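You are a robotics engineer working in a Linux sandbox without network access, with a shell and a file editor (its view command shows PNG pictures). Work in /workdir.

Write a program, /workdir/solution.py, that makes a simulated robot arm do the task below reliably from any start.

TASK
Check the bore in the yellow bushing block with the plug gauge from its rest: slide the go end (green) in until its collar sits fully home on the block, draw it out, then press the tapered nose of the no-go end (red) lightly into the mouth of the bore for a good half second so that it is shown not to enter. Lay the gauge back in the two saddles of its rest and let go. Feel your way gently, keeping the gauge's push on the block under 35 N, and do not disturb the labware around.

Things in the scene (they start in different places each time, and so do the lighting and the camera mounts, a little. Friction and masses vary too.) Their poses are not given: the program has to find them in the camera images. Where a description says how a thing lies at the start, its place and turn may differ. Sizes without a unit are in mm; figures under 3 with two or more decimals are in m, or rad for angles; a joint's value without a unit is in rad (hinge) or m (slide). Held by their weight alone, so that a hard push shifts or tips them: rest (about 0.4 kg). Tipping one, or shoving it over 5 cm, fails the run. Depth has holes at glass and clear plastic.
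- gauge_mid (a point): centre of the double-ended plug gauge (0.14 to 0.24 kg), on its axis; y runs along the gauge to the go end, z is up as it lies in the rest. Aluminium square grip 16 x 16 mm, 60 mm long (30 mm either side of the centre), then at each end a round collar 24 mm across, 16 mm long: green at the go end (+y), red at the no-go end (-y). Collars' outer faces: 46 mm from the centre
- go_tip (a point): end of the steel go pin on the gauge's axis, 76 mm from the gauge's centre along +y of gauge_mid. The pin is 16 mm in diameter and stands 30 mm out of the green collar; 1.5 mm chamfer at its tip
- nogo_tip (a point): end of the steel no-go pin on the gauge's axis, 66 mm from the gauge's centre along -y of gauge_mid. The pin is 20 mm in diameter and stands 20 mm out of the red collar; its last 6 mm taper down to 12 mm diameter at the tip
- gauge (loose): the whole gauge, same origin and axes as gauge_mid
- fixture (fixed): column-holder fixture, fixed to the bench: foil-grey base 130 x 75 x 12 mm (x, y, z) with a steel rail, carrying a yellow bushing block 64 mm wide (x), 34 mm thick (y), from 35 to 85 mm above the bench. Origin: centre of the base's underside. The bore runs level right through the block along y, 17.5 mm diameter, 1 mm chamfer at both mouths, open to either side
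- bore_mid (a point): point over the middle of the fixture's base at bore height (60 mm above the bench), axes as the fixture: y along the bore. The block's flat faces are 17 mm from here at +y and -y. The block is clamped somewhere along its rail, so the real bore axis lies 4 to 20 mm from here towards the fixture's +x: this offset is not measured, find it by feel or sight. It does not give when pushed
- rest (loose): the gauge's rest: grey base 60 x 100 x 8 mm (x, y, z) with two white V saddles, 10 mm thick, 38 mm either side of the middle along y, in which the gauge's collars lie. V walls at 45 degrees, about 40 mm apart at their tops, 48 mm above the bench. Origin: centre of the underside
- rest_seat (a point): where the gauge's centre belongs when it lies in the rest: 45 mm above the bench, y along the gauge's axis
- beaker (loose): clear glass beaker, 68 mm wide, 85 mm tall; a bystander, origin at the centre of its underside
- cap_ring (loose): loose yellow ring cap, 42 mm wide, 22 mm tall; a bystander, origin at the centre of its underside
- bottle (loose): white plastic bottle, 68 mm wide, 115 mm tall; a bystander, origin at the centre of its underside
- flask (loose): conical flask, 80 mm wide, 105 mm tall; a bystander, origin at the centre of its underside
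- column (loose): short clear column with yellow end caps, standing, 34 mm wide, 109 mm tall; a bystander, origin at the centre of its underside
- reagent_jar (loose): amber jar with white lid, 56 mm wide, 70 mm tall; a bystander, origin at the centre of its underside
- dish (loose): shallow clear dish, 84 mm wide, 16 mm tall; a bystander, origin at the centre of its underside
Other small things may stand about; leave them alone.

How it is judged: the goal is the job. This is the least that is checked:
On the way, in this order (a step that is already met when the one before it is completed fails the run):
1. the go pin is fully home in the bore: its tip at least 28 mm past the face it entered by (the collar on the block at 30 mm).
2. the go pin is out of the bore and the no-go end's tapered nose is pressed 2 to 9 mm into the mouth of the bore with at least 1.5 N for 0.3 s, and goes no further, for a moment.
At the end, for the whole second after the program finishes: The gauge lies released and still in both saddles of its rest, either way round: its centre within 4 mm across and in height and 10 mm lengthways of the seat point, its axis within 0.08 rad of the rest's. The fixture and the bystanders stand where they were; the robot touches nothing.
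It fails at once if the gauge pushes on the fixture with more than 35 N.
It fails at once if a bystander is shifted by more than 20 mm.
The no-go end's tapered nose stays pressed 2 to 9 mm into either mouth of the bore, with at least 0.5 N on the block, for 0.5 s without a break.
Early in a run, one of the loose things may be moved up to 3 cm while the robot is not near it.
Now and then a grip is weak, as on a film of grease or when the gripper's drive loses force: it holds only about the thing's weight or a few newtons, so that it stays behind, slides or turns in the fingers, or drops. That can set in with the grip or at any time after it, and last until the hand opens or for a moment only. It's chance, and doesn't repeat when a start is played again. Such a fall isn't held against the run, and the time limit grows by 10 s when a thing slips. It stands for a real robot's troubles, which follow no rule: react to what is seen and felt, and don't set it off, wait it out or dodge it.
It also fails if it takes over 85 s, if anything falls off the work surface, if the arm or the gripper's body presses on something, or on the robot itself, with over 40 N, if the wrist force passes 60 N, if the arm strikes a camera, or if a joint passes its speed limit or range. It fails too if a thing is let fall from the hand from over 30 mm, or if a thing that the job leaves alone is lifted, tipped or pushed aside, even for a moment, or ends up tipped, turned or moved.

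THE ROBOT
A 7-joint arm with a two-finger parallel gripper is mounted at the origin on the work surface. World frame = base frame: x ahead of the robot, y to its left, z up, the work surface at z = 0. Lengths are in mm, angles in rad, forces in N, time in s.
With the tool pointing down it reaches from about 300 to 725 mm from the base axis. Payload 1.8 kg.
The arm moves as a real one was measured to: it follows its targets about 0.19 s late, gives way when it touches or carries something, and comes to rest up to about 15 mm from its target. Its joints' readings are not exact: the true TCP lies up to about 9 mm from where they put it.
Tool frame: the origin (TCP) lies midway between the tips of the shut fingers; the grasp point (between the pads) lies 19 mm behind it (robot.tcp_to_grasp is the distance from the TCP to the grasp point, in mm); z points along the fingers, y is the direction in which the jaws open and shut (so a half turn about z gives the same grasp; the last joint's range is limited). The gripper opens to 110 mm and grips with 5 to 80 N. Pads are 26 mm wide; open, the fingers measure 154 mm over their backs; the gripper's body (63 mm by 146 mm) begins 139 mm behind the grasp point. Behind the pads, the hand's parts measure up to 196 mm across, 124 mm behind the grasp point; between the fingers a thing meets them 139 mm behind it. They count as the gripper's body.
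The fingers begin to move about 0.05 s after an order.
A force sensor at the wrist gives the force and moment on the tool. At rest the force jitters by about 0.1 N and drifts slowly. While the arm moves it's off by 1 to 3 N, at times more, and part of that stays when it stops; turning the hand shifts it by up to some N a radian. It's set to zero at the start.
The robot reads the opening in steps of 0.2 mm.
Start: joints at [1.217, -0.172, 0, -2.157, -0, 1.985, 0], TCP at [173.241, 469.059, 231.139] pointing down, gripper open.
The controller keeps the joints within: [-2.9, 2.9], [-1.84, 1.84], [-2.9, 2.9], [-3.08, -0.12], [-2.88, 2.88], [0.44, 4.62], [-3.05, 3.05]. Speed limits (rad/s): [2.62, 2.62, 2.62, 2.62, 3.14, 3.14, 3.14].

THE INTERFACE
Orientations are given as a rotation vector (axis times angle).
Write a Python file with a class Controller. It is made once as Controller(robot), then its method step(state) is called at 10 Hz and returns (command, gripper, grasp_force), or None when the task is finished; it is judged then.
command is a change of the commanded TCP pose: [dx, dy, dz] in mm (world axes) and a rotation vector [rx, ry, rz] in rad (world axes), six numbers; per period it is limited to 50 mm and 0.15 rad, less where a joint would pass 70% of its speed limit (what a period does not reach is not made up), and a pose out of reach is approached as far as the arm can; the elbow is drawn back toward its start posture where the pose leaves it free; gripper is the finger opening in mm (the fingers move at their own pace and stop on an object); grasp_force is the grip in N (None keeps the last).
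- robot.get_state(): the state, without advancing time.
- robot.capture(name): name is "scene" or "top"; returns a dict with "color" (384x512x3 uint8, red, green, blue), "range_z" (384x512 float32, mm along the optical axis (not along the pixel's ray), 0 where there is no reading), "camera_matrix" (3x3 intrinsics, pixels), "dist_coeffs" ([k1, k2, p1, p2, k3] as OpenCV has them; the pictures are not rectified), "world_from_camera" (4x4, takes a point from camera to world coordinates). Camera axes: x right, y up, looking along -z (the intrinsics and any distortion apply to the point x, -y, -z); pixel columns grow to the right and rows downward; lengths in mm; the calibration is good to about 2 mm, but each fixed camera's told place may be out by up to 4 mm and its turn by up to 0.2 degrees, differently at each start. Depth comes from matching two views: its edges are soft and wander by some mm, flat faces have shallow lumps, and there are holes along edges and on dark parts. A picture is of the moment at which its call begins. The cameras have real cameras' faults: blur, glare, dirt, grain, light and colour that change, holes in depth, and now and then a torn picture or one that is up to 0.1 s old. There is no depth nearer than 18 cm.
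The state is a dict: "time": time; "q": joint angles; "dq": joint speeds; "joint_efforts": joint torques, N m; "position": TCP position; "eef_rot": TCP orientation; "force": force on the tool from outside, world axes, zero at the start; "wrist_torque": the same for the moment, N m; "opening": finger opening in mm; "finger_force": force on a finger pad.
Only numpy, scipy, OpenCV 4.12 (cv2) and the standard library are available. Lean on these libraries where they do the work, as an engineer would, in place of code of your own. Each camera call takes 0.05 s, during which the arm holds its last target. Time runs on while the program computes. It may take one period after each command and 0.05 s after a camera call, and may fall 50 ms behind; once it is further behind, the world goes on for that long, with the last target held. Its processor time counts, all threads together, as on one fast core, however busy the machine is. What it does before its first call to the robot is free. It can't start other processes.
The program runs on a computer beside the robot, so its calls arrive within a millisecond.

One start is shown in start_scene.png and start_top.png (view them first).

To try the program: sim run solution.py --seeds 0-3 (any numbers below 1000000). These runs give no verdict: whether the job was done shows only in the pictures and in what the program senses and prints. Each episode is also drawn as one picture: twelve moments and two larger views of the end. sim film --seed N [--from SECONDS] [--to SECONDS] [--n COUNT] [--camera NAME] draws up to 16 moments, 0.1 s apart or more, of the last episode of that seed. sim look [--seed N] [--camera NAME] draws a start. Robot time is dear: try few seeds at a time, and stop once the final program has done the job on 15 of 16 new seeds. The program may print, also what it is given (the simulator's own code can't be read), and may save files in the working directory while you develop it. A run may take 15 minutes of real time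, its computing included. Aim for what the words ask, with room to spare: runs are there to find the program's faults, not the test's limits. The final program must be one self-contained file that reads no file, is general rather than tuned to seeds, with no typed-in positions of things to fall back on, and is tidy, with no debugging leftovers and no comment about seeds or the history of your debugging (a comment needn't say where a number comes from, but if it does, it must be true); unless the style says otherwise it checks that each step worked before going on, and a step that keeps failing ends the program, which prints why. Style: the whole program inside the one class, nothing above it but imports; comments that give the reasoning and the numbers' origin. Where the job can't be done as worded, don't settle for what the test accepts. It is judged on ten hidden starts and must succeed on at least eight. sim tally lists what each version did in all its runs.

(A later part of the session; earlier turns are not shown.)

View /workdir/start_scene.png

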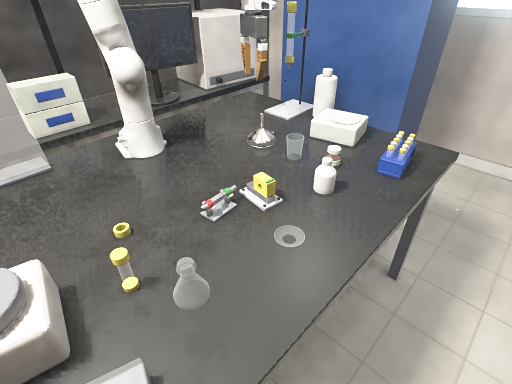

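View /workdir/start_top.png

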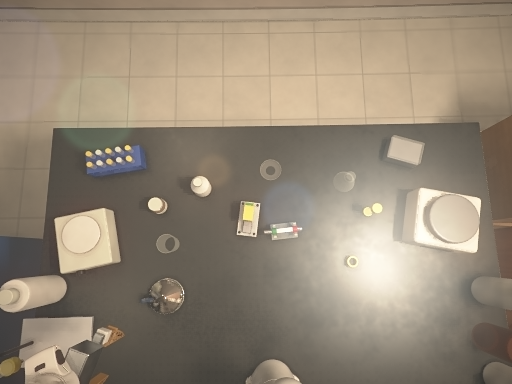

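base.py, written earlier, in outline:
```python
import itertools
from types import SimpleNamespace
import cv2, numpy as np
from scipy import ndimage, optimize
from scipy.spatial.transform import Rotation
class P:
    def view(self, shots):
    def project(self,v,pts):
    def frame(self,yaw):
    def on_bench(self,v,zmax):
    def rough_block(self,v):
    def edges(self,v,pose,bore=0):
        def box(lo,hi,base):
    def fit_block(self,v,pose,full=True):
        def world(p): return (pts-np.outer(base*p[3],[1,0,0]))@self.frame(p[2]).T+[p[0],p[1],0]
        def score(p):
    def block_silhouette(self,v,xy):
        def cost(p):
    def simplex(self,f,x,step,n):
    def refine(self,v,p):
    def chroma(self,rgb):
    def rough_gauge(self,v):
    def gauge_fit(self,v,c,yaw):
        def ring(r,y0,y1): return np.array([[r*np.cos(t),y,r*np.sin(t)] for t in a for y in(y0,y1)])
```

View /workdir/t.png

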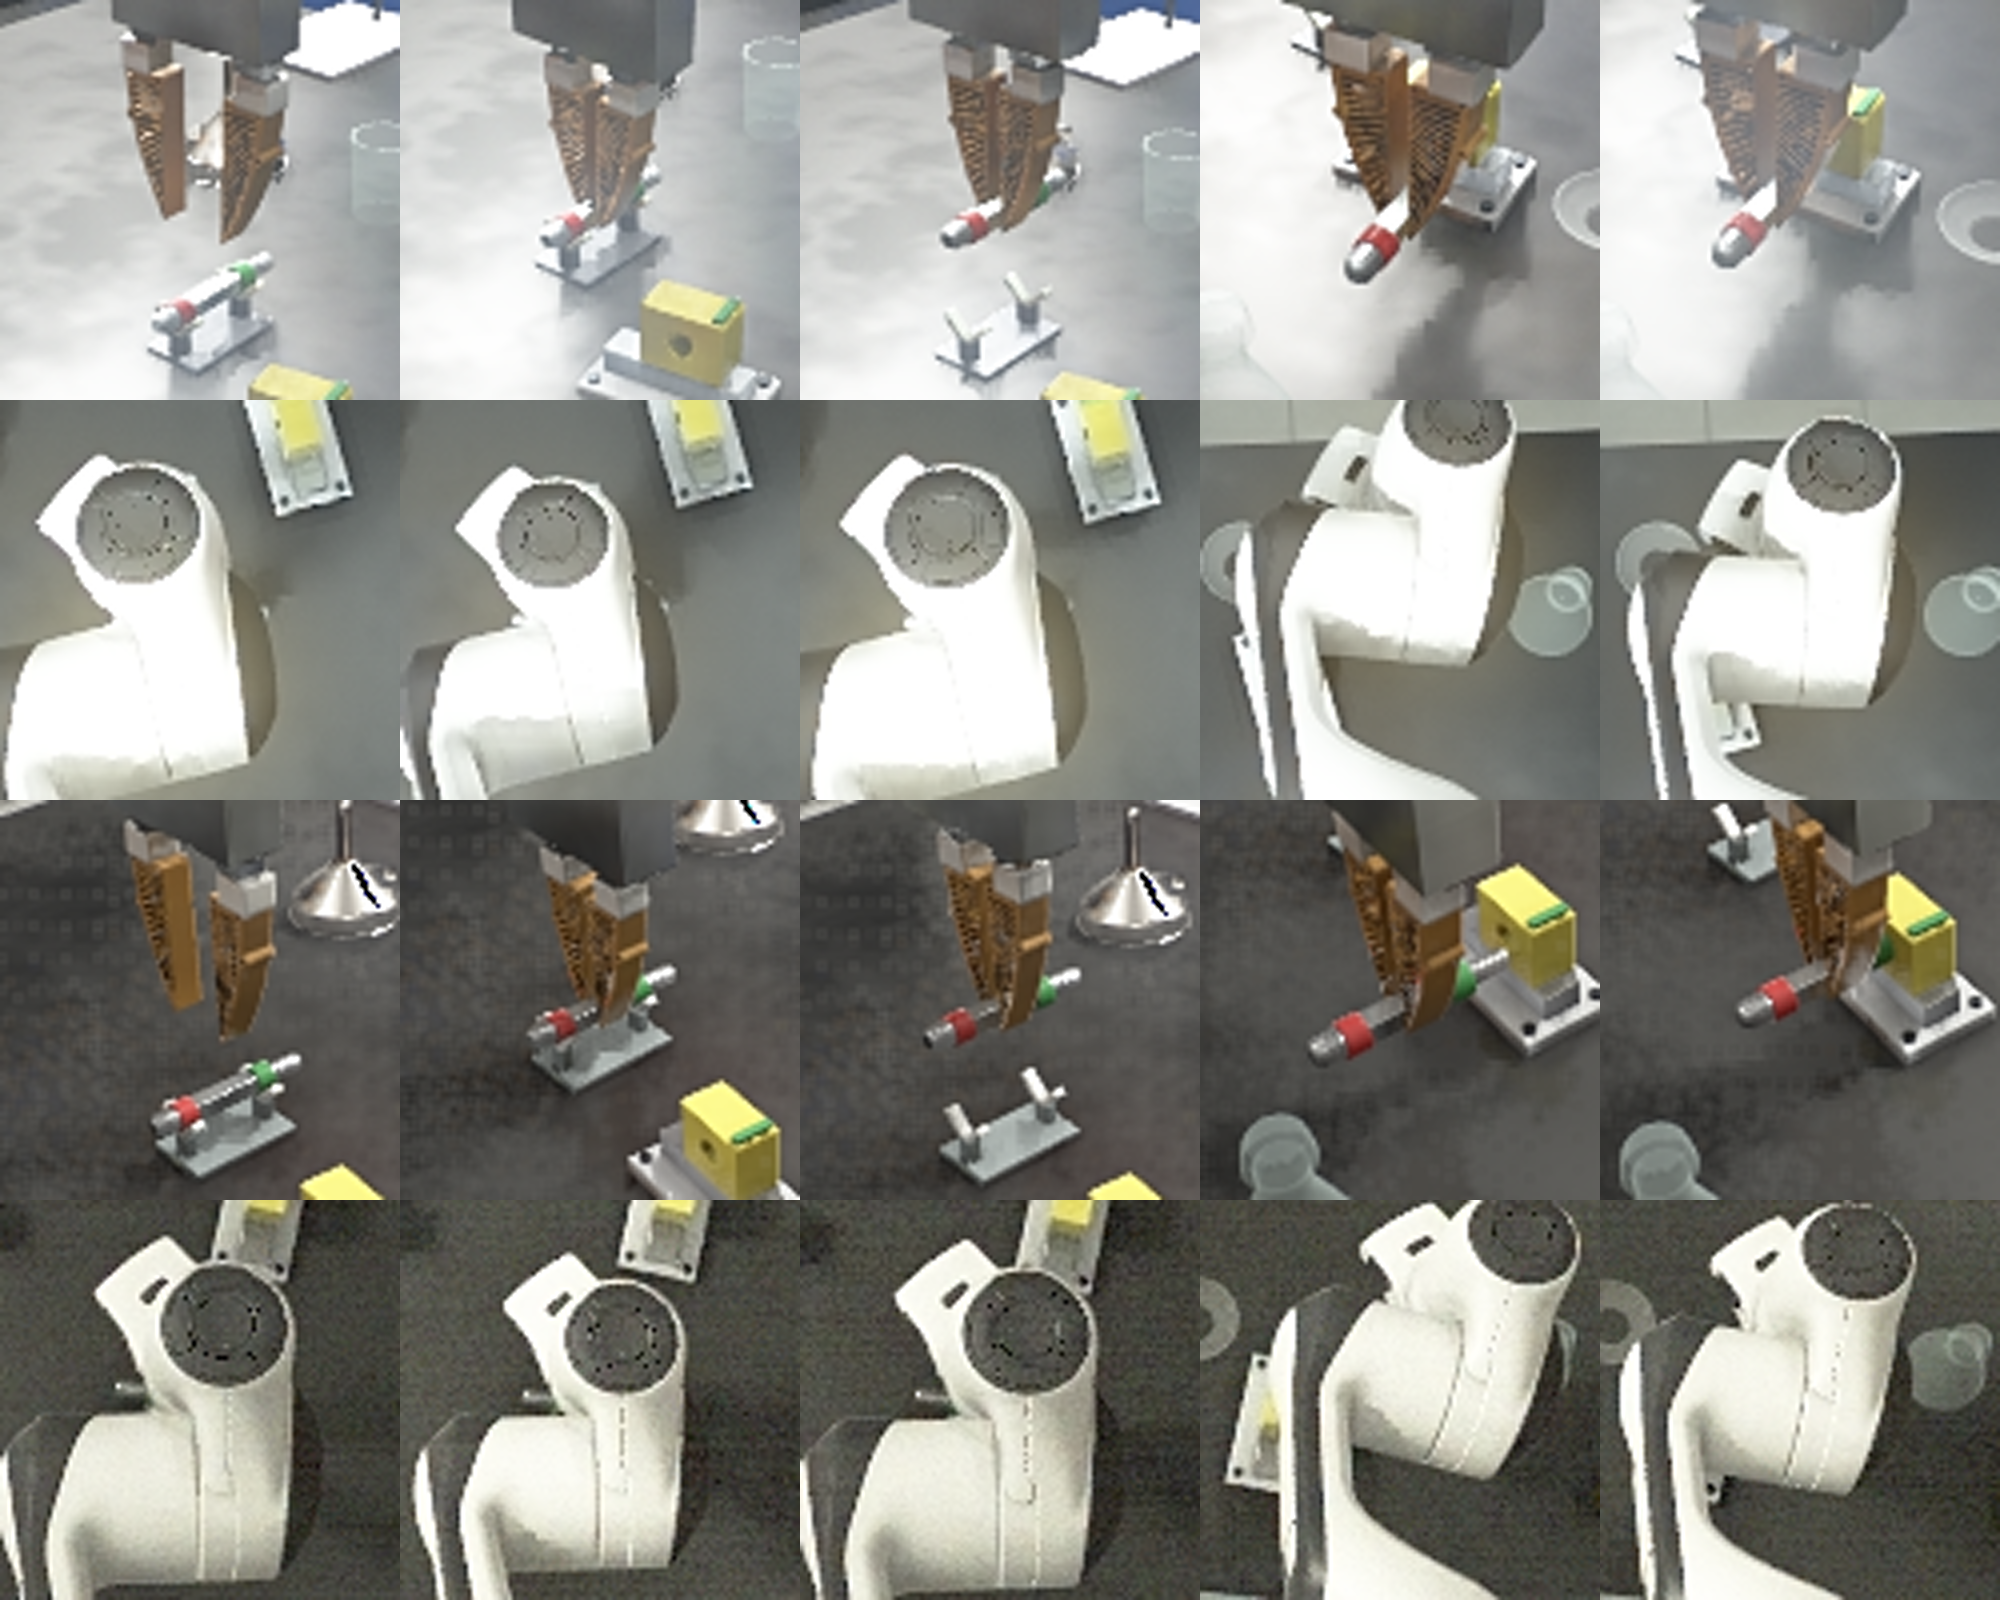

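```bash
cd /workdir; cat > t4.py <<'E'
from base import *
import pickle,glob
np.set_printoptions(precision=1,suppress=True,linewidth=200,floatmode='fixed')
DH=[(0,333,0),(0,0,-1),(0,316,1),(82.5,0,1),(-82.5,384,-1),(0,0,1),(88,0,1)]
def fk(q):
    R=np.eye(3);p=np.zeros(3);ax=[];o=[]
    for (a,d,t),qi in zip(DH,q):
        p=p+R[:,0]*a;R=R@Rotation.from_euler('XZ',[t*np.pi/2,qi]).as_matrix();p=p+R[:,2]*d;ax.append(R[:,2]);o.append(p)
    return R,p,np.array(ax),np.array(o)
for k,f in enumerate(sorted(glob.glob('data/e*.pkl'))):
    log,pics=pickle.load(open(f,'rb'));q0=log[0][1]['q']
    for i,(tag,st,c,cR) in enumerate(log):
        R,p,ax,o=fk(st['q'])
        if i in(0,200): print('tool',R.T@(st['position']-p),(Rotation.from_matrix(R).inv()*Rotation.from_rotvec(st['eef_rot'])).as_rotvec()*1000)
        J=np.vstack([np.cross(ax,st['position']-o).T,ax.T])
        if i<3: continue
        cc=.8*log[i-1][2]+.2*log[i][2]
        e=np.r_[cc-st['position'],(Rotation.from_rotvec(log[i-1][3])*Rotation.from_rotvec(st['eef_rot']).inv()).as_rotvec()]
        dq=np.linalg.pinv(J)@e;n=np.linalg.svd(J)[2][-1];dq+=n*(n@(q0-st['q']-dq))*0
        if i%4==0 and i<310: print(tag,'%.1f'%st['time'],dq*1000,(st['q']-log[i-1][1]['q'])*1000,'%.1f'%(st['q'][2]*1000),st['joint_efforts'] if k==0 else st['force'])
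E
python3 t4.py
```

```text
tool [ -0.0  -0.0 348.3] [ 0.0 -0.0 -0.0]
move 0.7 [ -9.3 -26.0 -14.3 -25.5  -4.9   2.9 -37.4] [-2.1 -0.1 -6.8 -2.7  0.0 -0.0 -9.3] -9.8 [ -1.8 -28.7  -1.8  24.8   0.2   2.6  -0.5]
move 1.1 [-18.3 -61.1 -26.5 -56.6 -21.3   8.8 -69.6] [-18.1 -18.4 -23.2 -18.8  -6.5  -0.0 -51.9] -79.0 [ -1.3 -27.3  -0.8  24.8  -0.2   2.6  -0.4]
move 1.5 [-22.9 -43.9 -36.6 -39.0 -28.8  10.1 -89.5] [-28.7 -15.2 -33.4 -13.6 -13.2  -0.0 -76.8] -199.4 [ -1.0 -23.3   0.7  24.9  -0.2   2.8  -0.5]
move 1.9 [-18.3   7.8 -39.9  13.5 -24.3  10.2 -95.1] [-32.3   0.0 -33.5   0.1  -7.3   3.7 -85.9] -337.4 [ -0.4 -20.6   2.7  26.7  -0.1   3.3  -0.4]
move 2.3 [ -5.3  63.7 -35.7  61.6   5.0   2.8 -86.6] [-28.5  25.2 -19.8  24.7  -0.0   2.4 -72.0] -441.3 [  0.1 -21.1   3.5  26.3   1.2   3.3  -0.4]
move 2.7 [ -1.8  48.3 -17.3  50.3  27.4  -1.5 -57.2] [-23.4  25.0  -0.1  22.5  10.6  -0.0 -40.4] -468.8 [  0.1 -25.3   2.9  26.3   1.6   3.2  -0.3]
move 3.1 [  1.6  22.3  -3.4   2.7  20.1  25.9 -23.7] [-14.8   6.8  14.7   0.3   3.6   3.2  -3.6] -436.6 [ -0.4 -26.0   2.3  24.4   1.6   3.4  -0.4]
move 3.5 [ -2.0  24.4  -3.6 -32.7  25.1  64.9 -28.4] [-14.9  21.5  12.4 -24.0   8.1  41.5  -6.1] -383.0 [ -0.6 -29.1   1.2  24.0   1.5   3.3  -0.4]
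move 3.9 [ -2.7   0.2   0.3  -8.9  22.1  27.2 -26.5] [-12.6  12.5  12.3  -6.9   3.4  17.2  -2.3] -333.1 [ -0.6 -33.2   0.4  24.3   1.5   3.4  -0.4]
move 4.3 [ -2.1  -6.5   0.7  -7.0  18.3  16.9 -23.8] [-10.5   0.0  10.4  -0.0   0.0   0.4  -0.0] -289.2 [ -0.5 -32.9   0.5  23.6   1.3   3.3  -0.4]
move 4.7 [ -1.9  -7.0   0.5  -7.0  15.6  16.4 -21.9] [-8.9 -0.0  9.0 -0.0 -0.0  0.1  0.0] -251.1 [ -0.6 -33.3   0.6  23.6   1.3   3.4  -0.4]
ramp0 5.4 [ -2.2  -1.3   0.2   0.6  15.0  13.7 -22.3] [-5.8 -0.0  5.8 -0.0  0.0  0.5 -0.0] -217.5 [ -0.6 -33.3   0.6  24.2   1.2   3.3  -0.3]
ramp0 5.8 [ -2.3   9.3   0.4  14.3  15.7   8.6 -23.9] [-6.9  0.0  6.5  0.2  0.0  0.3 -0.3] -190.8 [ -0.5 -33.0   0.7  24.8   1.2   3.3  -0.4]
ramp0 6.2 [ -2.5  18.4   0.4  22.0  15.9   5.5 -24.2] [-6.0  1.3  5.7  2.3 -0.0  0.0 -0.3] -166.8 [ -0.5 -32.7   0.6  24.7   1.1   3.1  -0.4]
ramp0 6.6 [ -2.7  18.5   0.6  23.6  15.8   2.1 -24.2] [-5.3  2.9  4.9  3.3 -0.0  0.0 -0.3] -146.1 [ -0.6 -33.3   0.6  24.7   1.2   3.1  -0.4]
ramp0 7.0 [ -2.4  13.4   0.9  18.5  14.0   1.4 -22.7] [-4.3  0.6  4.4  0.5 -0.0 -0.0  0.0] -127.9 [ -0.5 -33.7   0.7  24.8   1.1   3.0  -0.5]
ramp0 7.4 [ -1.7   4.5   0.9   7.2  10.8   4.0 -19.3] [-3.5  0.0  3.8 -0.0  0.0 -0.0 -0.0] -111.9 [ -0.5 -34.0   0.7  24.1   1.0   2.9  -0.4]
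ramp0 7.8 [ -1.2  -6.4   0.7  -6.9   8.0   7.3 -15.9] [-2.9 -0.0  3.3 -0.0  0.0  0.0 -0.0] -98.0 [ -0.5 -34.4   0.8  23.3   1.0   2.9  -0.3]
ramp0 8.2 [ -0.8 -17.3   0.6 -18.9   5.7  10.6 -12.7] [-2.5  0.0  2.8 -1.2  0.0  0.0 -0.0] -86.0 [ -0.6 -35.1   0.8  23.0   0.8   2.9  -0.2]
ramp0 8.6 [ -0.5 -27.3   0.5 -26.5   3.8  13.7 -10.0] [-2.1 -0.2  2.4 -1.5  0.0  0.0 -0.0] -75.8 [ -0.5 -35.8   0.9  23.1   0.7   3.1  -0.2]
ramp1 9.0 [ -0.4 -25.2   0.5 -23.7   3.3  13.6  -9.3] [-2.0 -0.3  1.9 -0.1 -0.0  0.0  0.0] -67.4 [ -0.4 -35.7   1.0  22.9   0.8   3.0  -0.2]
ramp1 9.4 [  0.9 -22.9   1.2 -20.8   2.8  12.9  -1.6] [-0.6 -0.0  2.5  0.0  0.0 -0.0  0.0] -57.8 [ -0.5 -35.6   0.8  23.1   0.8   3.1   0.0]
ramp1 9.8 [  1.5 -20.7   1.2 -17.8   2.5  12.2   5.9] [-0.4  0.0  2.0 -0.0  0.0 -0.0 -0.0] -49.0 [ -0.5 -35.5   0.9  23.3   0.8   3.1   0.2]
ramp1 10.2 [  2.1 -18.3   1.3 -14.7   2.1  11.5  13.5] [-0.1 -0.0  1.8 -0.0 -0.0 -0.0 -0.0] -41.5 [ -0.5 -35.5   1.0  23.5   0.9   3.1   0.4]
ramp1 10.6 [  1.6 -16.6   0.6 -12.5   1.8  10.9  15.8] [-0.0  0.0  1.3  0.0  0.0 -0.0  1.1] -35.1 [ -0.7 -35.4   0.8  23.6   0.9   3.2   0.4]
ramp1 11.0 [  0.6 -17.3  -0.2 -13.5   1.6  11.2  13.2] [-0.9 -0.0  0.3 -0.0  0.0 -0.0  0.0] -33.0 [ -0.7 -35.4   0.8  23.5   0.9   3.1   0.3]
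ramp1 11.4 [ -0.0 -19.7  -0.3 -16.6   1.5  11.9   6.1] [-1.7 -0.0  0.0 -0.0 -0.0  0.0 -0.0] -33.0 [ -0.5 -35.5   0.8  23.3   0.7   3.1   0.1]
ramp1 11.8 [ -0.7 -22.1  -0.5 -19.7   1.3  12.6  -1.1] [-1.6  0.0 -0.0 -0.0  0.0  0.0 -0.0] -33.0 [ -0.5 -35.6   0.8  23.2   0.7   3.1   0.0]
ramp1 12.2 [ -1.3 -24.3  -0.7 -22.6   1.1  13.3  -8.3] [-1.6  0.0 -0.0 -0.0  0.0  0.0  0.0] -33.0 [ -0.5 -35.7   0.8  23.0   0.6   3.1  -0.2]
ramp1 12.6 [ -0.6 -25.3   0.3 -23.9   1.0  13.7 -11.5] [-0.5 -0.0 -0.0  0.0 -0.0 -0.0  0.0] -33.0 [ -0.4 -35.7   1.0  22.9   0.6   3.1  -0.3]
ramp2 13.0 [ -0.6 -27.2   0.2 -21.7   0.8   8.3 -11.4] [-0.5 -1.0  0.6 -0.0  0.0  0.0 -0.0] -31.7 [ -0.5 -35.8   0.9  23.2   0.6   2.9  -0.3]
ramp2 13.4 [ -0.6 -26.0   0.1 -17.6   0.5  -1.6 -11.2] [-0.5 -1.8  0.5  0.0  0.0  0.0  0.0] -29.5 [ -0.5 -35.5   0.9  23.3   0.6   2.6  -0.3]
ramp2 13.8 [ -0.6 -25.3   0.0 -13.4   0.2 -11.5 -11.0] [-0.4 -1.6  0.4  0.0 -0.0  0.0 -0.0] -27.6 [ -0.5 -35.4   0.9  23.4   0.6   2.3  -0.3]
ramp2 14.2 [ -0.5 -24.3  -0.0  -9.1  -0.0 -19.7 -10.8] [-0.4 -1.8  0.4 -0.0 -0.0 -1.4  0.0] -26.0 [ -0.5 -35.3   1.0  23.8   0.5   2.1  -0.2]
ramp2 14.6 [ -0.5 -20.7  -0.1  -8.1  -0.1 -17.8 -10.8] [-0.3 -0.2  0.3  0.0  0.0 -0.2 -0.0] -24.6 [ -0.5 -35.0   1.0  23.7   0.6   2.2  -0.3]
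ramp2 15.0 [ -0.5 -16.2  -0.0 -11.4  -0.0  -9.9 -10.8] [-0.3 -0.0  0.3 -0.1  0.0  0.0  0.0] -23.4 [ -0.5 -34.2   1.0  23.2   0.6   2.3  -0.2]
ramp2 15.4 [ -0.5 -10.6  -0.0 -10.8   0.1  -0.0 -10.9] [-0.2 -0.0  0.2 -1.5 -0.0  0.0 -0.0] -22.4 [ -0.5 -33.7   1.0  23.3   0.5   2.6  -0.2]
ramp2 15.8 [ -0.5  -4.9   0.0  -9.6   0.2   9.8 -10.9] [-0.2 -0.0  0.2 -1.3  0.0 -0.0  0.0] -21.5 [ -0.5 -33.2   0.9  23.1   0.6   3.0  -0.3]
ramp2 16.2 [ -0.5   0.3   0.0  -8.3   0.2  19.2 -11.0] [-0.2  0.3  0.2 -1.1 -0.0 -0.0 -0.0] -20.8 [ -0.6 -32.8   1.0  23.1   0.5   3.3  -0.2]
down 16.6 [ -0.5  -0.3   0.1  -7.8   0.2  19.8 -11.0] [-0.2  0.0  0.1 -0.0 -0.0  0.0  0.0] -20.1 [ -0.5 -32.8   1.0  23.0   0.5   3.3  -0.3]
down 17.0 [ -0.6  18.4   0.2 -13.6   1.1  42.7  -9.3] [-0.2  8.8  0.1 -6.0  0.0 15.3 -0.0] -19.7 [ -0.5 -32.0   0.9  22.2   0.6   3.2  -0.2]
down 17.4 [-0.7 22.5  0.8 -8.7  3.2 44.1 -6.1] [-0.2 19.3  0.0 -5.5 -0.0 24.0  0.0] -19.6 [ -0.5 -34.5   1.0  21.8   0.6   3.4  -0.1]
down 17.8 [-0.8  1.9  1.4 -6.5  4.3 24.0 -4.5] [-0.2  8.7  0.1 -0.0  0.0  8.2 -0.0] -19.4 [ -0.5 -36.3   1.0  21.5   0.6   3.3  -0.1]
down 18.2 [-0.8 -2.2  1.4 -6.3  4.2 18.7 -4.4] [-0.1 -0.0  0.1 -0.0 -0.0  0.1  0.0] -18.8 [ -0.5 -36.0   1.0  21.3   0.5   3.3  -0.1]
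down 18.6 [-0.2 -3.7  1.4 -3.5  3.7 14.5 -2.1] [-0.0 -0.0  0.4  0.0 -0.0  0.0 -0.0] -17.4 [ -0.5 -36.5   1.0  21.7   0.6   3.3   0.0]
down 19.0 [-0.2 -5.2  1.2 -0.8  3.5 10.3 -1.4] [-0.0 -0.0  0.1 -0.0 -0.0  0.0  0.0] -16.7 [ -0.4 -36.8   1.0  22.0   0.6   3.2  -0.0]
close 19.4 [-0.2 -5.7  1.1 -0.2  3.5  4.8 -1.4] [-0.1 -0.2  0.2  0.1  0.0 -0.8 -0.0] -16.5 [ -0.4 -36.7   1.0  22.0   0.6   3.0   0.0]
close 19.8 [-0.2 -5.7  1.1 -0.2  3.5  4.8 -1.4] [-0.0  0.0  0.0 -0.0  0.0 -0.0  0.0] -16.5 [ -0.5 -36.7   1.1  22.0   0.6   3.1   0.0]
close 20.2 [-0.2 -5.7  1.1 -0.2  3.5  4.8 -1.4] [ 0.0  0.0  0.0 -0.0 -0.0 -0.0 -0.0] -16.4 [ -0.4 -36.7   1.1  22.0   0.6   3.1  -0.0]
tool [  0.0   0.0 348.3] [0.0 0.0 0.0]
close 20.6 [-0.2 -5.7  1.1 -0.2  3.5  4.8 -1.4] [ 0.0 -0.0  0.0 -0.0  0.0  0.0  0.0] -16.4 [ -0.5 -36.7   1.1  22.0   0.6   3.0   0.1]
lift 21.3 [ -0.1 -24.2   1.0   3.5   3.0 -17.8  -1.2] [ 0.0 -0.3  0.0  0.0  0.0 -0.0 -0.0] -16.4 [ -0.4 -39.2   1.1  23.5   0.6   2.7   0.0]
lift 21.7 [ -0.1 -29.7   0.7   6.7   2.4 -36.9  -0.8] [ 0.0 -6.1  0.0  1.3  0.0 -6.2  0.0] -16.2 [ -0.5 -38.5   1.1  23.6   0.6   2.3   0.0]
lift 22.1 [  0.1 -40.6   0.4  11.1   1.5 -51.1  -0.1] [  0.0  -7.4   0.0   3.7  -0.0 -12.9  -0.0] -16.2 [ -0.5 -39.4   1.0  24.9   0.6   2.5   0.1]
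lift 22.5 [  0.3 -40.0   0.2  13.7  -0.0 -54.0   1.0] [ -0.0 -17.8   0.0   8.9  -0.0 -25.7   0.0] -16.2 [ -0.5 -36.9   1.0  25.2   0.6   2.3   0.0]
lift 22.9 [  0.3 -11.6   0.2   8.8  -0.3 -24.5   1.2] [ 0.0 -0.9 -0.0  0.0  0.0 -1.9 -0.0] -16.2 [ -0.5 -35.2   1.0  25.1   0.7   2.4  -0.0]
lift 23.3 [  0.3 -11.6   0.2   8.8  -0.3 -23.0   1.2] [-0.0 -0.0 -0.0 -0.0  0.0 -0.0  0.0] -16.2 [ -0.4 -35.2   1.0  25.1   0.7   2.3   0.1]
carry 24.0 [-16.9  36.7 -14.0  66.6   2.3 -35.8 -50.0] [-11.1   5.1  -0.5  10.4  -0.0  -2.9 -15.7] -16.7 [ -2.4 -33.5  -2.2  26.8   0.6   2.5  -0.5]
carry 24.4 [-32.8 106.8 -10.9 153.0  23.1 -60.3 -87.9] [-27.2  49.5 -11.4  69.9   0.0 -19.6 -55.8] -57.1 [ -1.2 -38.7  -1.1  27.0   1.5   2.5  -0.5]
carry 24.8 [-33.6 121.2   7.0 194.1  23.3 -82.9 -67.3] [-28.6  68.3  -0.2 104.2   4.6 -38.0 -46.3] -74.4 [  0.2 -48.5  -0.3  27.2   1.5   2.3  -0.3]
carry 25.2 [-13.4  55.6  13.0 108.9  16.5 -55.3 -27.1] [ -9.3  39.5   1.1  61.6   0.2 -23.4 -12.6] -73.3 [  1.2 -55.7   1.3  27.3   1.6   2.2  -0.4]
carry 25.6 [-10.2  21.9   8.8  16.6  12.4  18.5 -19.3] [-0.5  9.7  2.5  0.0 -0.0  0.5 -0.0] -62.1 [ -0.9 -54.4   0.1  26.1   1.2   3.5  -0.4]
carry 26.0 [ -7.5   1.8   7.9 -11.7   8.8  33.4 -17.9] [-1.8 14.3  2.2 -6.8 -0.0 20.1  0.0] -52.9 [ -0.5 -57.9   0.5  26.3   1.0   3.5  -0.3]
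carry 26.4 [ -6.1 -12.3   6.0  -8.0   5.4  15.5 -16.6] [-1.0  0.0  1.4 -0.0  0.0  1.5  0.0] -46.2 [ -0.6 -58.2   0.5  26.2   0.8   3.4  -0.3]
carry 26.8 [ -4.7  -4.6   4.4  14.7   2.7  -0.7 -14.5] [-0.7  0.0  1.2  0.3 -0.0  0.0 -0.0] -41.1 [ -0.6 -59.0   0.7  27.6   0.6   3.3  -0.2]
carry 27.2 [ -4.7   6.5   2.9  33.2   0.6 -22.8 -13.4] [-0.9 -0.0  1.0  4.2  0.0  0.0  0.0] -36.7 [ -0.6 -57.7   0.8  27.2   0.4   2.4  -0.2]
touch 27.9 [ -2.7  -1.1   1.9  15.0  -1.9 -15.5 -13.5] [-1.9  0.0  1.5  0.0 -0.0  0.0 -0.0] -32.7 [ -0.4 -57.7   1.0  26.7   0.2   2.6  -0.3]
touch 28.3 [ -0.0  -5.9   0.3   6.7  -3.7 -12.0  -8.7] [-0.0  0.0  1.2  0.0  0.0 -0.0  0.0] -28.9 [ -0.4 -57.8   1.0  26.4   0.1   2.6  -0.2]
touch 28.7 [  2.4 -10.6  -1.5  -1.5  -5.7  -8.4  -3.8] [-0.0 -0.0  1.0 -0.0  0.0 -0.0  0.0] -24.7 [ -0.1 -58.0   1.1  26.2   0.1   2.7  -0.2]
touch 29.1 [  4.9 -15.3  -3.3  -9.7  -7.6  -4.9   1.0] [-0.0  0.0  1.0  0.0 -0.0 -0.0 -0.0] -20.5 [  0.2 -58.2   1.3  25.9  -0.1   2.7  -0.0]
touch 29.5 [  7.4 -20.0  -5.0 -17.1  -9.4  -1.4   5.9] [-0.0 -0.0  1.0 -0.4 -0.0  0.0  0.0] -16.5 [  0.5 -58.5   1.3  25.7   0.0   2.8   0.2]
touch 29.9 [ 10.2 -24.6  -5.4 -24.0  -9.9   2.1  10.5] [-0.0  0.0  0.2 -0.0 -0.4  0.0 -0.0] -14.2 [  1.3 -58.6   1.9  25.6   0.0   2.8   0.2]
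touch 30.3 [ 12.5 -29.2  -4.3 -31.8  -8.4   5.6  15.2] [ 0.3  0.0  0.0 -0.1 -0.8 -0.0 -0.0] -13.4 [  2.0 -58.8   2.4  25.3   0.2   2.9   0.3]
touch 30.7 [ 14.2 -33.7  -2.9 -39.8  -5.8   9.0  19.7] [ 0.4  0.0  0.0  0.0 -0.9  0.0  0.0] -13.4 [  2.7 -58.9   3.0  25.0   0.4   2.8   0.3]
touch 31.1 [ 15.4 -38.1  -1.0 -47.5  -3.4  12.3  21.9] [ 0.4 -0.1  0.0 -0.1 -1.0 -0.0  0.8] -13.4 [  3.4 -59.1   3.5  24.8   0.6   2.8   0.4]
touch 31.5 [ 16.2 -40.3   1.4 -51.8  -0.9  13.3  22.7] [ 0.4 -0.8 -0.0 -1.3 -1.1  1.0  1.0] -13.4 [  4.1 -58.8   4.0  24.6   0.9   2.8   0.4]
touch 31.9 [ 17.1 -40.9   3.6 -53.2   1.6  11.7  23.7] [ 0.4 -0.9  0.0 -1.5 -1.1  1.2  1.0] -13.4 [  4.8 -58.6   4.6  24.5   1.1   2.7   0.4]
touch 32.3 [ 18.0 -41.5   5.9 -54.4   4.0  10.0  24.7] [ 0.4 -0.9 -0.0 -1.5 -1.1  1.1  1.0] -13.4 [  5.5 -58.5   5.1  24.3   1.3   2.7   0.3]
tool [ -0.0  -0.0 348.3] [ 0.0 -0.0  0.0]
move 0.7 [ -9.7 -36.2 -14.5 -35.1  -5.2   3.7 -35.7] [-2.5 -1.2 -6.9 -4.7  0.0  0.0 -7.6] -10.2 [-0.2  1.0  0.9]
move 1.1 [-20.1 -81.4 -27.9 -75.4 -23.6   7.9 -65.9] [-19.9 -29.0 -24.6 -28.6  -8.9   0.0 -48.2] -82.7 [0.0 0.6 1.5]
move 1.5 [-28.2 -66.6 -40.3 -53.8 -35.8  -2.1 -85.7] [-34.4 -28.5 -37.6 -24.3 -20.2  -0.0 -73.6] -215.2 [ 0.7  0.3 -1.5]
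move 1.9 [-23.4  -9.0 -46.1   4.1 -33.3  -3.3 -92.8] [-39.6  -2.2 -39.5   0.2 -15.1   0.0 -85.7] -375.6 [-0.7 -0.9  2.0]
move 2.3 [ -1.4  66.7 -44.8  62.2  -7.5   5.3 -83.9] [-30.4  24.6 -27.0  25.4  -0.0   4.6 -74.6] -507.9 [ 1.5  0.1 -0.2]
move 2.7 [  5.4  55.6 -26.0  52.4  26.4   2.7 -57.5] [-25.3  30.7  -1.6  24.9  14.0   1.2 -43.7] -554.5 [ 0.2  0.4 -0.6]
move 3.1 [  4.3  23.1  -6.8   0.8  17.6  28.4 -22.4] [-17.8   9.4  16.4   0.3   6.5   6.3  -6.0] -520.5 [-0.0  0.2  0.4]
move 3.5 [  0.5  27.9  -8.3 -32.4  23.6  66.7 -28.3] [-17.3  23.3  12.9 -25.0  10.8  43.2  -8.6] -463.0 [1.0 0.8 1.1]
move 3.9 [ -0.8   2.6  -2.4  -7.9  21.1  27.9 -26.3] [-15.0  14.3  14.2  -7.0   5.8  18.1  -4.2] -408.4 [-0.1  0.8 -0.0]
move 4.3 [ -0.5  -4.7  -1.4  -6.2  18.5  17.4 -24.1] [-12.9   0.0  12.7   0.0   0.4   0.2  -0.5] -354.9 [ 0.1 -0.0  0.2]
move 4.7 [ -0.5  -4.3  -1.4  -6.2  18.6  17.4 -24.2] [-11.0   0.0  11.0  -0.0   0.3  -0.0  -0.2] -308.3 [0.1 0.0 0.3]
ramp0 5.4 [ -0.5   2.3  -1.6   1.3  20.0  15.6 -25.3] [-7.0  0.0  7.1 -0.0  0.8  0.4 -0.5] -266.9 [-0.1  0.4  0.1]
ramp0 5.8 [ -0.4  13.9  -1.5  14.9  21.1  10.9 -25.9] [-8.3  0.0  8.1 -0.0  0.8  0.6 -0.7] -233.8 [0.0 0.1 0.0]
ramp0 6.2 [ -0.6  19.3  -1.4  21.4  21.5   7.9 -26.1] [-7.2  2.6  7.1  3.0  0.7 -0.0 -0.6] -204.0 [-0.1  0.1 -0.1]
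ramp0 6.6 [ -0.9  18.7  -1.0  22.0  21.5   5.1 -26.2] [-6.2  2.9  6.1  3.3  0.5  0.0 -0.4] -178.1 [-0.1 -0.2 -0.5]
ramp0 7.0 [ -1.1  13.5  -0.8  17.1  20.7   4.5 -25.5] [-5.3  0.7  5.3  0.5  0.0 -0.0  0.0] -155.6 [0.2 0.1 0.1]
ramp0 7.4 [ -1.0   4.3  -0.7   6.0  18.6   6.6 -23.8] [-4.5  0.0  4.6  0.0  0.0  0.0 -0.0] -136.2 [-0.1  0.2  0.1]
ramp0 7.8 [ -0.9  -6.8  -0.6  -7.8  16.6   9.3 -22.1] [-3.9 -0.0  3.9  0.0 -0.0  0.0  0.0] -119.5 [-0.0  0.1 -0.0]
ramp0 8.2 [ -0.8 -17.9  -0.6 -19.1  15.0  12.0 -20.8] [-3.4  0.0  3.4 -1.3  0.0  0.0  0.0] -105.1 [-0.2  0.0 -0.1]
ramp0 8.6 [ -0.7 -28.0  -0.6 -26.1  13.8  14.4 -19.8] [-2.9 -0.5  2.9 -1.7  0.0 -0.0  0.0] -92.7 [ 0.2 -0.1 -0.5]
ramp1 9.0 [ -0.5 -25.1  -0.5 -23.0  14.1  14.4 -19.6] [-2.5 -0.3  2.5 -0.1 -0.0 -0.0 -0.0] -82.1 [0.1 0.0 0.0]
ramp1 9.4 [  0.5 -24.6   0.6 -22.5  14.6  14.2 -12.1] [-1.1 -0.0  3.1 -0.0  0.0  0.0 -0.0] -70.1 [0.1 0.3 0.2]
ramp1 9.8 [  0.9 -24.2   0.9 -22.0  15.1  14.0  -4.6] [-0.8 -0.0  2.6 -0.0 -0.0 -0.0 -0.0] -59.2 [ 0.1 -0.2 -0.3]
ramp1 10.2 [  1.3 -23.7   1.3 -21.3  14.4  13.9   3.0] [-0.4  0.0  2.2 -0.0  0.4 -0.0 -0.0] -49.8 [-0.1 -0.1 -0.1]
ramp1 10.6 [  0.7 -23.2   0.7 -20.8  13.2  13.7   8.3] [-0.3 -0.0  1.6  0.0  0.3 -0.0 -0.0] -42.0 [ 0.1 -0.1 -0.2]
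ramp1 11.0 [ -0.1 -23.4  -0.1 -21.0  13.2  13.8   5.9] [-1.1 -0.0  0.5 -0.0  0.0  0.0 -0.0] -38.9 [ 0.2 -0.1  0.2]
ramp1 11.4 [ -0.6 -24.0  -0.6 -21.7  13.1  14.0  -1.8] [-1.9  0.0  0.0 -0.0  0.0 -0.0 -0.0] -38.8 [ 0.1 -0.1  0.3]
ramp1 11.8 [ -1.1 -24.4  -1.0 -22.3  13.0  14.2  -9.6] [-1.7  0.0  0.0 -0.0 -0.0  0.0  0.0] -38.8 [ 0.3 -0.1  0.4]
ramp1 12.2 [ -1.5 -24.8  -1.4 -22.8  12.8  14.3 -17.4] [-1.7 -0.0 -0.0 -0.0  0.0 -0.0 -0.0] -38.8 [ 0.4 -0.1 -0.0]
ramp1 12.6 [ -0.6 -25.0  -0.5 -22.9  12.8  14.4 -20.9] [-0.7 -0.0  0.1 -0.0 -0.0 -0.0 -0.0] -38.7 [ 0.0 -0.2 -0.2]
ramp2 13.0 [ -0.8 -27.2  -0.8 -20.7  12.8   8.8 -21.0] [-0.7 -0.9  0.8  0.0  0.0  0.0  0.0] -35.7 [ 0.1  0.2 -0.1]
ramp2 13.4 [ -0.6 -26.1  -0.8 -16.6  12.8  -1.5 -21.0] [-0.7 -1.8  0.6  0.0 -0.0 -0.0  0.0] -33.0 [-0.1 -0.0 -0.2]
ramp2 13.8 [ -0.5 -25.4  -1.0 -12.3  12.9 -11.8 -21.1] [-0.6 -1.6  0.6 -0.0  0.0  0.0  0.0] -30.6 [ 0.1 -0.0  0.0]
ramp2 14.2 [ -0.4 -24.4  -1.1  -7.9  12.9 -20.3 -21.1] [-0.5 -1.9  0.5  0.0  0.0 -1.4  0.0] -28.6 [-0.1  0.0 -0.1]
ramp2 14.6 [ -0.3 -20.7  -1.2  -6.9  12.9 -18.4 -21.2] [-0.4 -0.2  0.4  0.0 -0.0 -0.2  0.0] -26.8 [0.2 0.1 0.0]
ramp2 15.0 [ -0.3 -16.0  -1.2 -10.3  13.1 -10.1 -21.2] [-0.4  0.0  0.4 -0.0  0.0 -0.0  0.0] -25.3 [0.1 0.1 0.0]
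ramp2 15.4 [ -0.3 -10.0  -1.2 -10.1  13.2   0.1 -21.2] [-0.3 -0.0  0.3 -1.4  0.0  0.0 -0.0] -24.0 [ 0.2 -0.0  0.3]
ramp2 15.8 [ -0.3  -4.0  -1.3  -9.0  13.2  10.4 -21.2] [-0.3 -0.0  0.3 -1.3  0.0 -0.0 -0.0] -22.9 [0.1 0.4 0.2]
ramp2 16.2 [ -0.4   1.0  -1.3  -8.2  13.3  20.2 -21.2] [-0.2  0.6  0.2 -0.9  0.0 -0.0 -0.0] -21.9 [ 0.3  0.0 -0.1]
down 16.6 [ -0.4  -0.2  -1.2  -7.9  13.3  20.8 -21.2] [-0.2  0.0  0.2 -0.0  0.0  0.0  0.0] -21.0 [ 0.2  0.2 -0.1]
down 17.0 [ -0.4  19.9  -0.6 -13.4  14.0  43.9 -18.8] [-0.1  9.3  0.3 -6.0 -0.0 16.0 -0.0] -20.0 [ 1.0 -0.2  0.3]
down 17.4 [ -1.4  25.0   1.2  -8.1  16.0  45.6 -14.7] [-0.0 20.6  0.3 -5.4 -0.0 25.2  0.0] -18.7 [0.1 0.9 0.1]
down 17.8 [ -2.6   2.7   2.8  -6.1  17.0  24.4 -13.0] [-0.1  9.4  0.1 -0.0  0.0  8.8 -0.0] -17.9 [ 0.3  0.3 -0.2]
down 18.2 [ -2.6  -2.0   2.9  -6.0  17.0  18.7 -12.9] [-0.1 -0.0  0.1  0.0 -0.0  0.1  0.0] -17.6 [ 0.1 -0.0  0.2]
down 18.6 [ -2.3  -3.9   3.0  -3.7  16.8  14.6 -11.5] [ 0.0  0.0  0.3  0.0  0.0  0.0 -0.0] -16.6 [-0.1  0.1  0.0]
down 19.0 [ -2.3  -5.8   2.9  -1.6  16.8  10.5 -11.1] [-0.0 -0.0  0.0 -0.0 -0.0  0.0 -0.0] -16.1 [0.0 0.2 0.0]
close 19.4 [ -2.3  -6.6   2.9  -1.6  16.7   4.5 -11.1] [-0.0 -0.1  0.1  0.1  0.1 -1.0 -0.0] -16.0 [-0.5  0.0 -1.7]
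close 19.8 [ -2.3  -6.6   2.9  -1.6  16.7   4.5 -11.1] [ 0.0  0.0  0.0  0.0  0.0 -0.0 -0.0] -16.0 [-0.4  0.2 -1.7]
close 20.2 [ -2.3  -6.6   2.9  -1.6  16.7   4.5 -11.1] [-0.0  0.0 -0.0 -0.0  0.0  0.0  0.0] -16.0 [-0.5  0.1 -1.6]
tool [  0.0  -0.0 348.3] [ 0.0  0.0 -0.0]
close 20.6 [ -2.3  -6.6   2.9  -1.6  16.7   4.5 -11.1] [-0.0 -0.0 -0.0  0.0  0.0 -0.0 -0.0] -16.0 [-0.3  0.1 -1.6]
lift 21.3 [ -2.2 -26.3   2.9   2.2  16.6 -19.3 -11.2] [-0.0 -0.3  0.0  0.0  0.0 -0.0 -0.0] -16.0 [-0.3  0.4 -2.3]
lift 21.7 [ -1.8 -32.0   2.5   6.7  16.5 -38.0 -11.2] [-0.0 -6.6  0.0  1.1  0.0 -6.8 -0.0] -15.9 [-0.4 -0.2 -1.8]
lift 22.1 [ -1.2 -43.3   1.8  11.4  15.8 -52.7 -10.9] [  0.0  -7.9   0.0   3.8   0.0 -13.6  -0.0] -15.9 [ 0.1 -0.4 -2.3]
lift 22.5 [ -0.0 -43.0   0.5  13.9  14.4 -55.8  -9.8] [  0.0 -18.8   0.1   9.1   0.0 -26.8  -0.0] -15.7 [ 0.4  0.1 -2.4]
lift 22.9 [  0.4 -12.8  -0.2   9.0  13.8 -25.0  -9.1] [ 0.0 -1.1  0.0 -0.0 -0.0 -2.0  0.0] -15.5 [-0.1 -0.1 -2.7]
lift 23.3 [  0.4 -12.8  -0.2   9.0  13.8 -23.4  -9.1] [-0.0  0.0 -0.0  0.0 -0.0 -0.0 -0.0] -15.5 [ 0.1  0.1 -2.1]
carry 24.0 [-12.1  39.4 -13.0  68.3  15.1 -34.4 -37.5] [-8.8  5.9 -0.2 11.1 -0.0 -2.2 -1.7] -15.7 [-0.9 -0.1 -3.1]
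carry 24.4 [-23.5 107.5 -12.2 149.5  27.1 -57.1 -54.6] [-18.8  50.4 -11.4  68.5   4.0 -17.1 -22.0] -52.1 [-0.9 -0.3 -2.2]
carry 24.8 [-24.8 111.0   2.3 175.6  24.9 -76.8 -38.3] [-20.0  63.9  -2.8  94.1   6.0 -32.0 -14.5] -77.7 [ 0.5  0.9 -3.0]
carry 25.2 [-12.0  44.7   9.4  90.9  16.4 -51.3 -20.6] [ -6.8  33.1   0.0  50.0   0.7 -18.2  -2.6] -78.4 [ 0.9 -0.4 -2.6]
carry 25.6 [-10.6  22.1   8.7  15.5  15.4  18.5 -19.1] [-1.0 10.0  2.6 -0.0  0.0  0.7 -0.0] -73.3 [-0.3  0.4 -1.5]
carry 26.0 [ -8.6   3.3   8.2  -9.2  11.7  32.5 -17.4] [-2.3 15.7  2.7 -5.7  0.0 20.1  0.0] -61.9 [ 0.2 -0.3 -2.8]
carry 26.4 [ -6.8 -12.4   6.3  -6.9   7.7  14.5 -15.5] [-1.4  0.1  1.7  0.0  0.0  1.5  0.0] -53.6 [ 0.1 -0.1 -2.4]
carry 26.8 [ -4.9  -7.2   4.5  12.1   4.4  -0.3 -12.6] [-0.9 -0.0  1.5  0.2 -0.0 -0.0 -0.0] -47.3 [-0.5 -0.5 -2.0]
carry 27.2 [ -4.5   0.2   2.6  25.7   1.9 -20.7 -11.0] [-1.1  0.0  1.2  4.0 -0.0 -0.0  0.0] -41.9 [ 0.7 -0.1 -2.7]
touch 27.9 [ -2.4  -7.0   1.6  10.0  -1.2 -15.6 -10.7] [-2.4 -0.0  1.9 -0.0  0.0 -0.0 -0.0] -37.0 [-0.0  0.0 -1.9]
touch 28.3 [  0.1  -7.3   0.0   9.6  -3.0 -15.4  -5.3] [ 0.0 -0.0  1.3  0.0 -0.0 -0.0 -0.0] -32.9 [-0.2 -0.2 -2.2]
touch 28.7 [  2.5  -7.6  -1.9   9.3  -5.1 -15.3   0.1] [-0.0 -0.0  1.1 -0.0  0.0  0.0  0.0] -28.2 [ 0.6 -0.3 -2.2]
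touch 29.1 [  4.9  -7.8  -3.7   9.0  -7.0 -15.1   5.6] [ 0.0  0.0  1.1  0.0 -0.0 -0.0  0.0] -23.8 [ 0.2 -0.2 -2.3]
touch 29.5 [  7.4  -8.0  -5.0   8.7  -8.5 -14.9  11.0] [-0.0 -0.0  0.6  0.0 -0.3  0.0 -0.0] -20.0 [-0.2 -0.5 -2.0]
touch 29.9 [ 10.6  -8.1  -4.1   8.5  -8.0 -14.8  16.0] [-0.0  0.0  0.3  0.0 -0.9 -0.0  0.0] -19.2 [-0.2 -1.4 -2.1]
touch 30.3 [ 13.0  -8.2  -2.9   8.4  -6.2 -14.7  20.8] [ 0.0  0.0  0.4  0.0 -1.0 -0.0  0.5] -17.9 [-0.2 -2.4 -1.8]
touch 30.7 [ 14.9  -8.3  -1.1   8.3  -4.4 -14.7  23.2] [ 0.0 -0.0  0.3 -0.0 -1.0  0.0  0.9] -16.4 [-0.7 -3.0 -1.5]
touch 31.1 [ 15.9  -8.3   1.2   8.3  -1.7 -14.8  24.3] [ 0.4 -0.0  0.0  0.0 -1.2  0.0  1.1] -16.3 [-0.7 -4.2 -1.5]
touch 31.5 [ 16.8  -8.2   3.6   8.4   1.2 -14.9  25.3] [ 0.4  0.0  0.0 -0.0 -1.1 -0.0  1.1] -16.3 [-1.0 -4.9 -0.9]
touch 31.9 [ 17.7  -8.2   6.0   8.6   4.0 -15.1  26.3] [ 0.4  0.0  0.0  0.0 -1.1 -0.0  1.1] -16.3 [-1.4 -5.7 -0.8]
touch 32.3 [ 18.7  -8.1   8.3   8.7   6.9 -15.3  27.6] [ 0.4  0.0 -0.0  0.0 -1.1 -0.0  0.9] -16.3 [-1.7 -6.6 -0.5]
```

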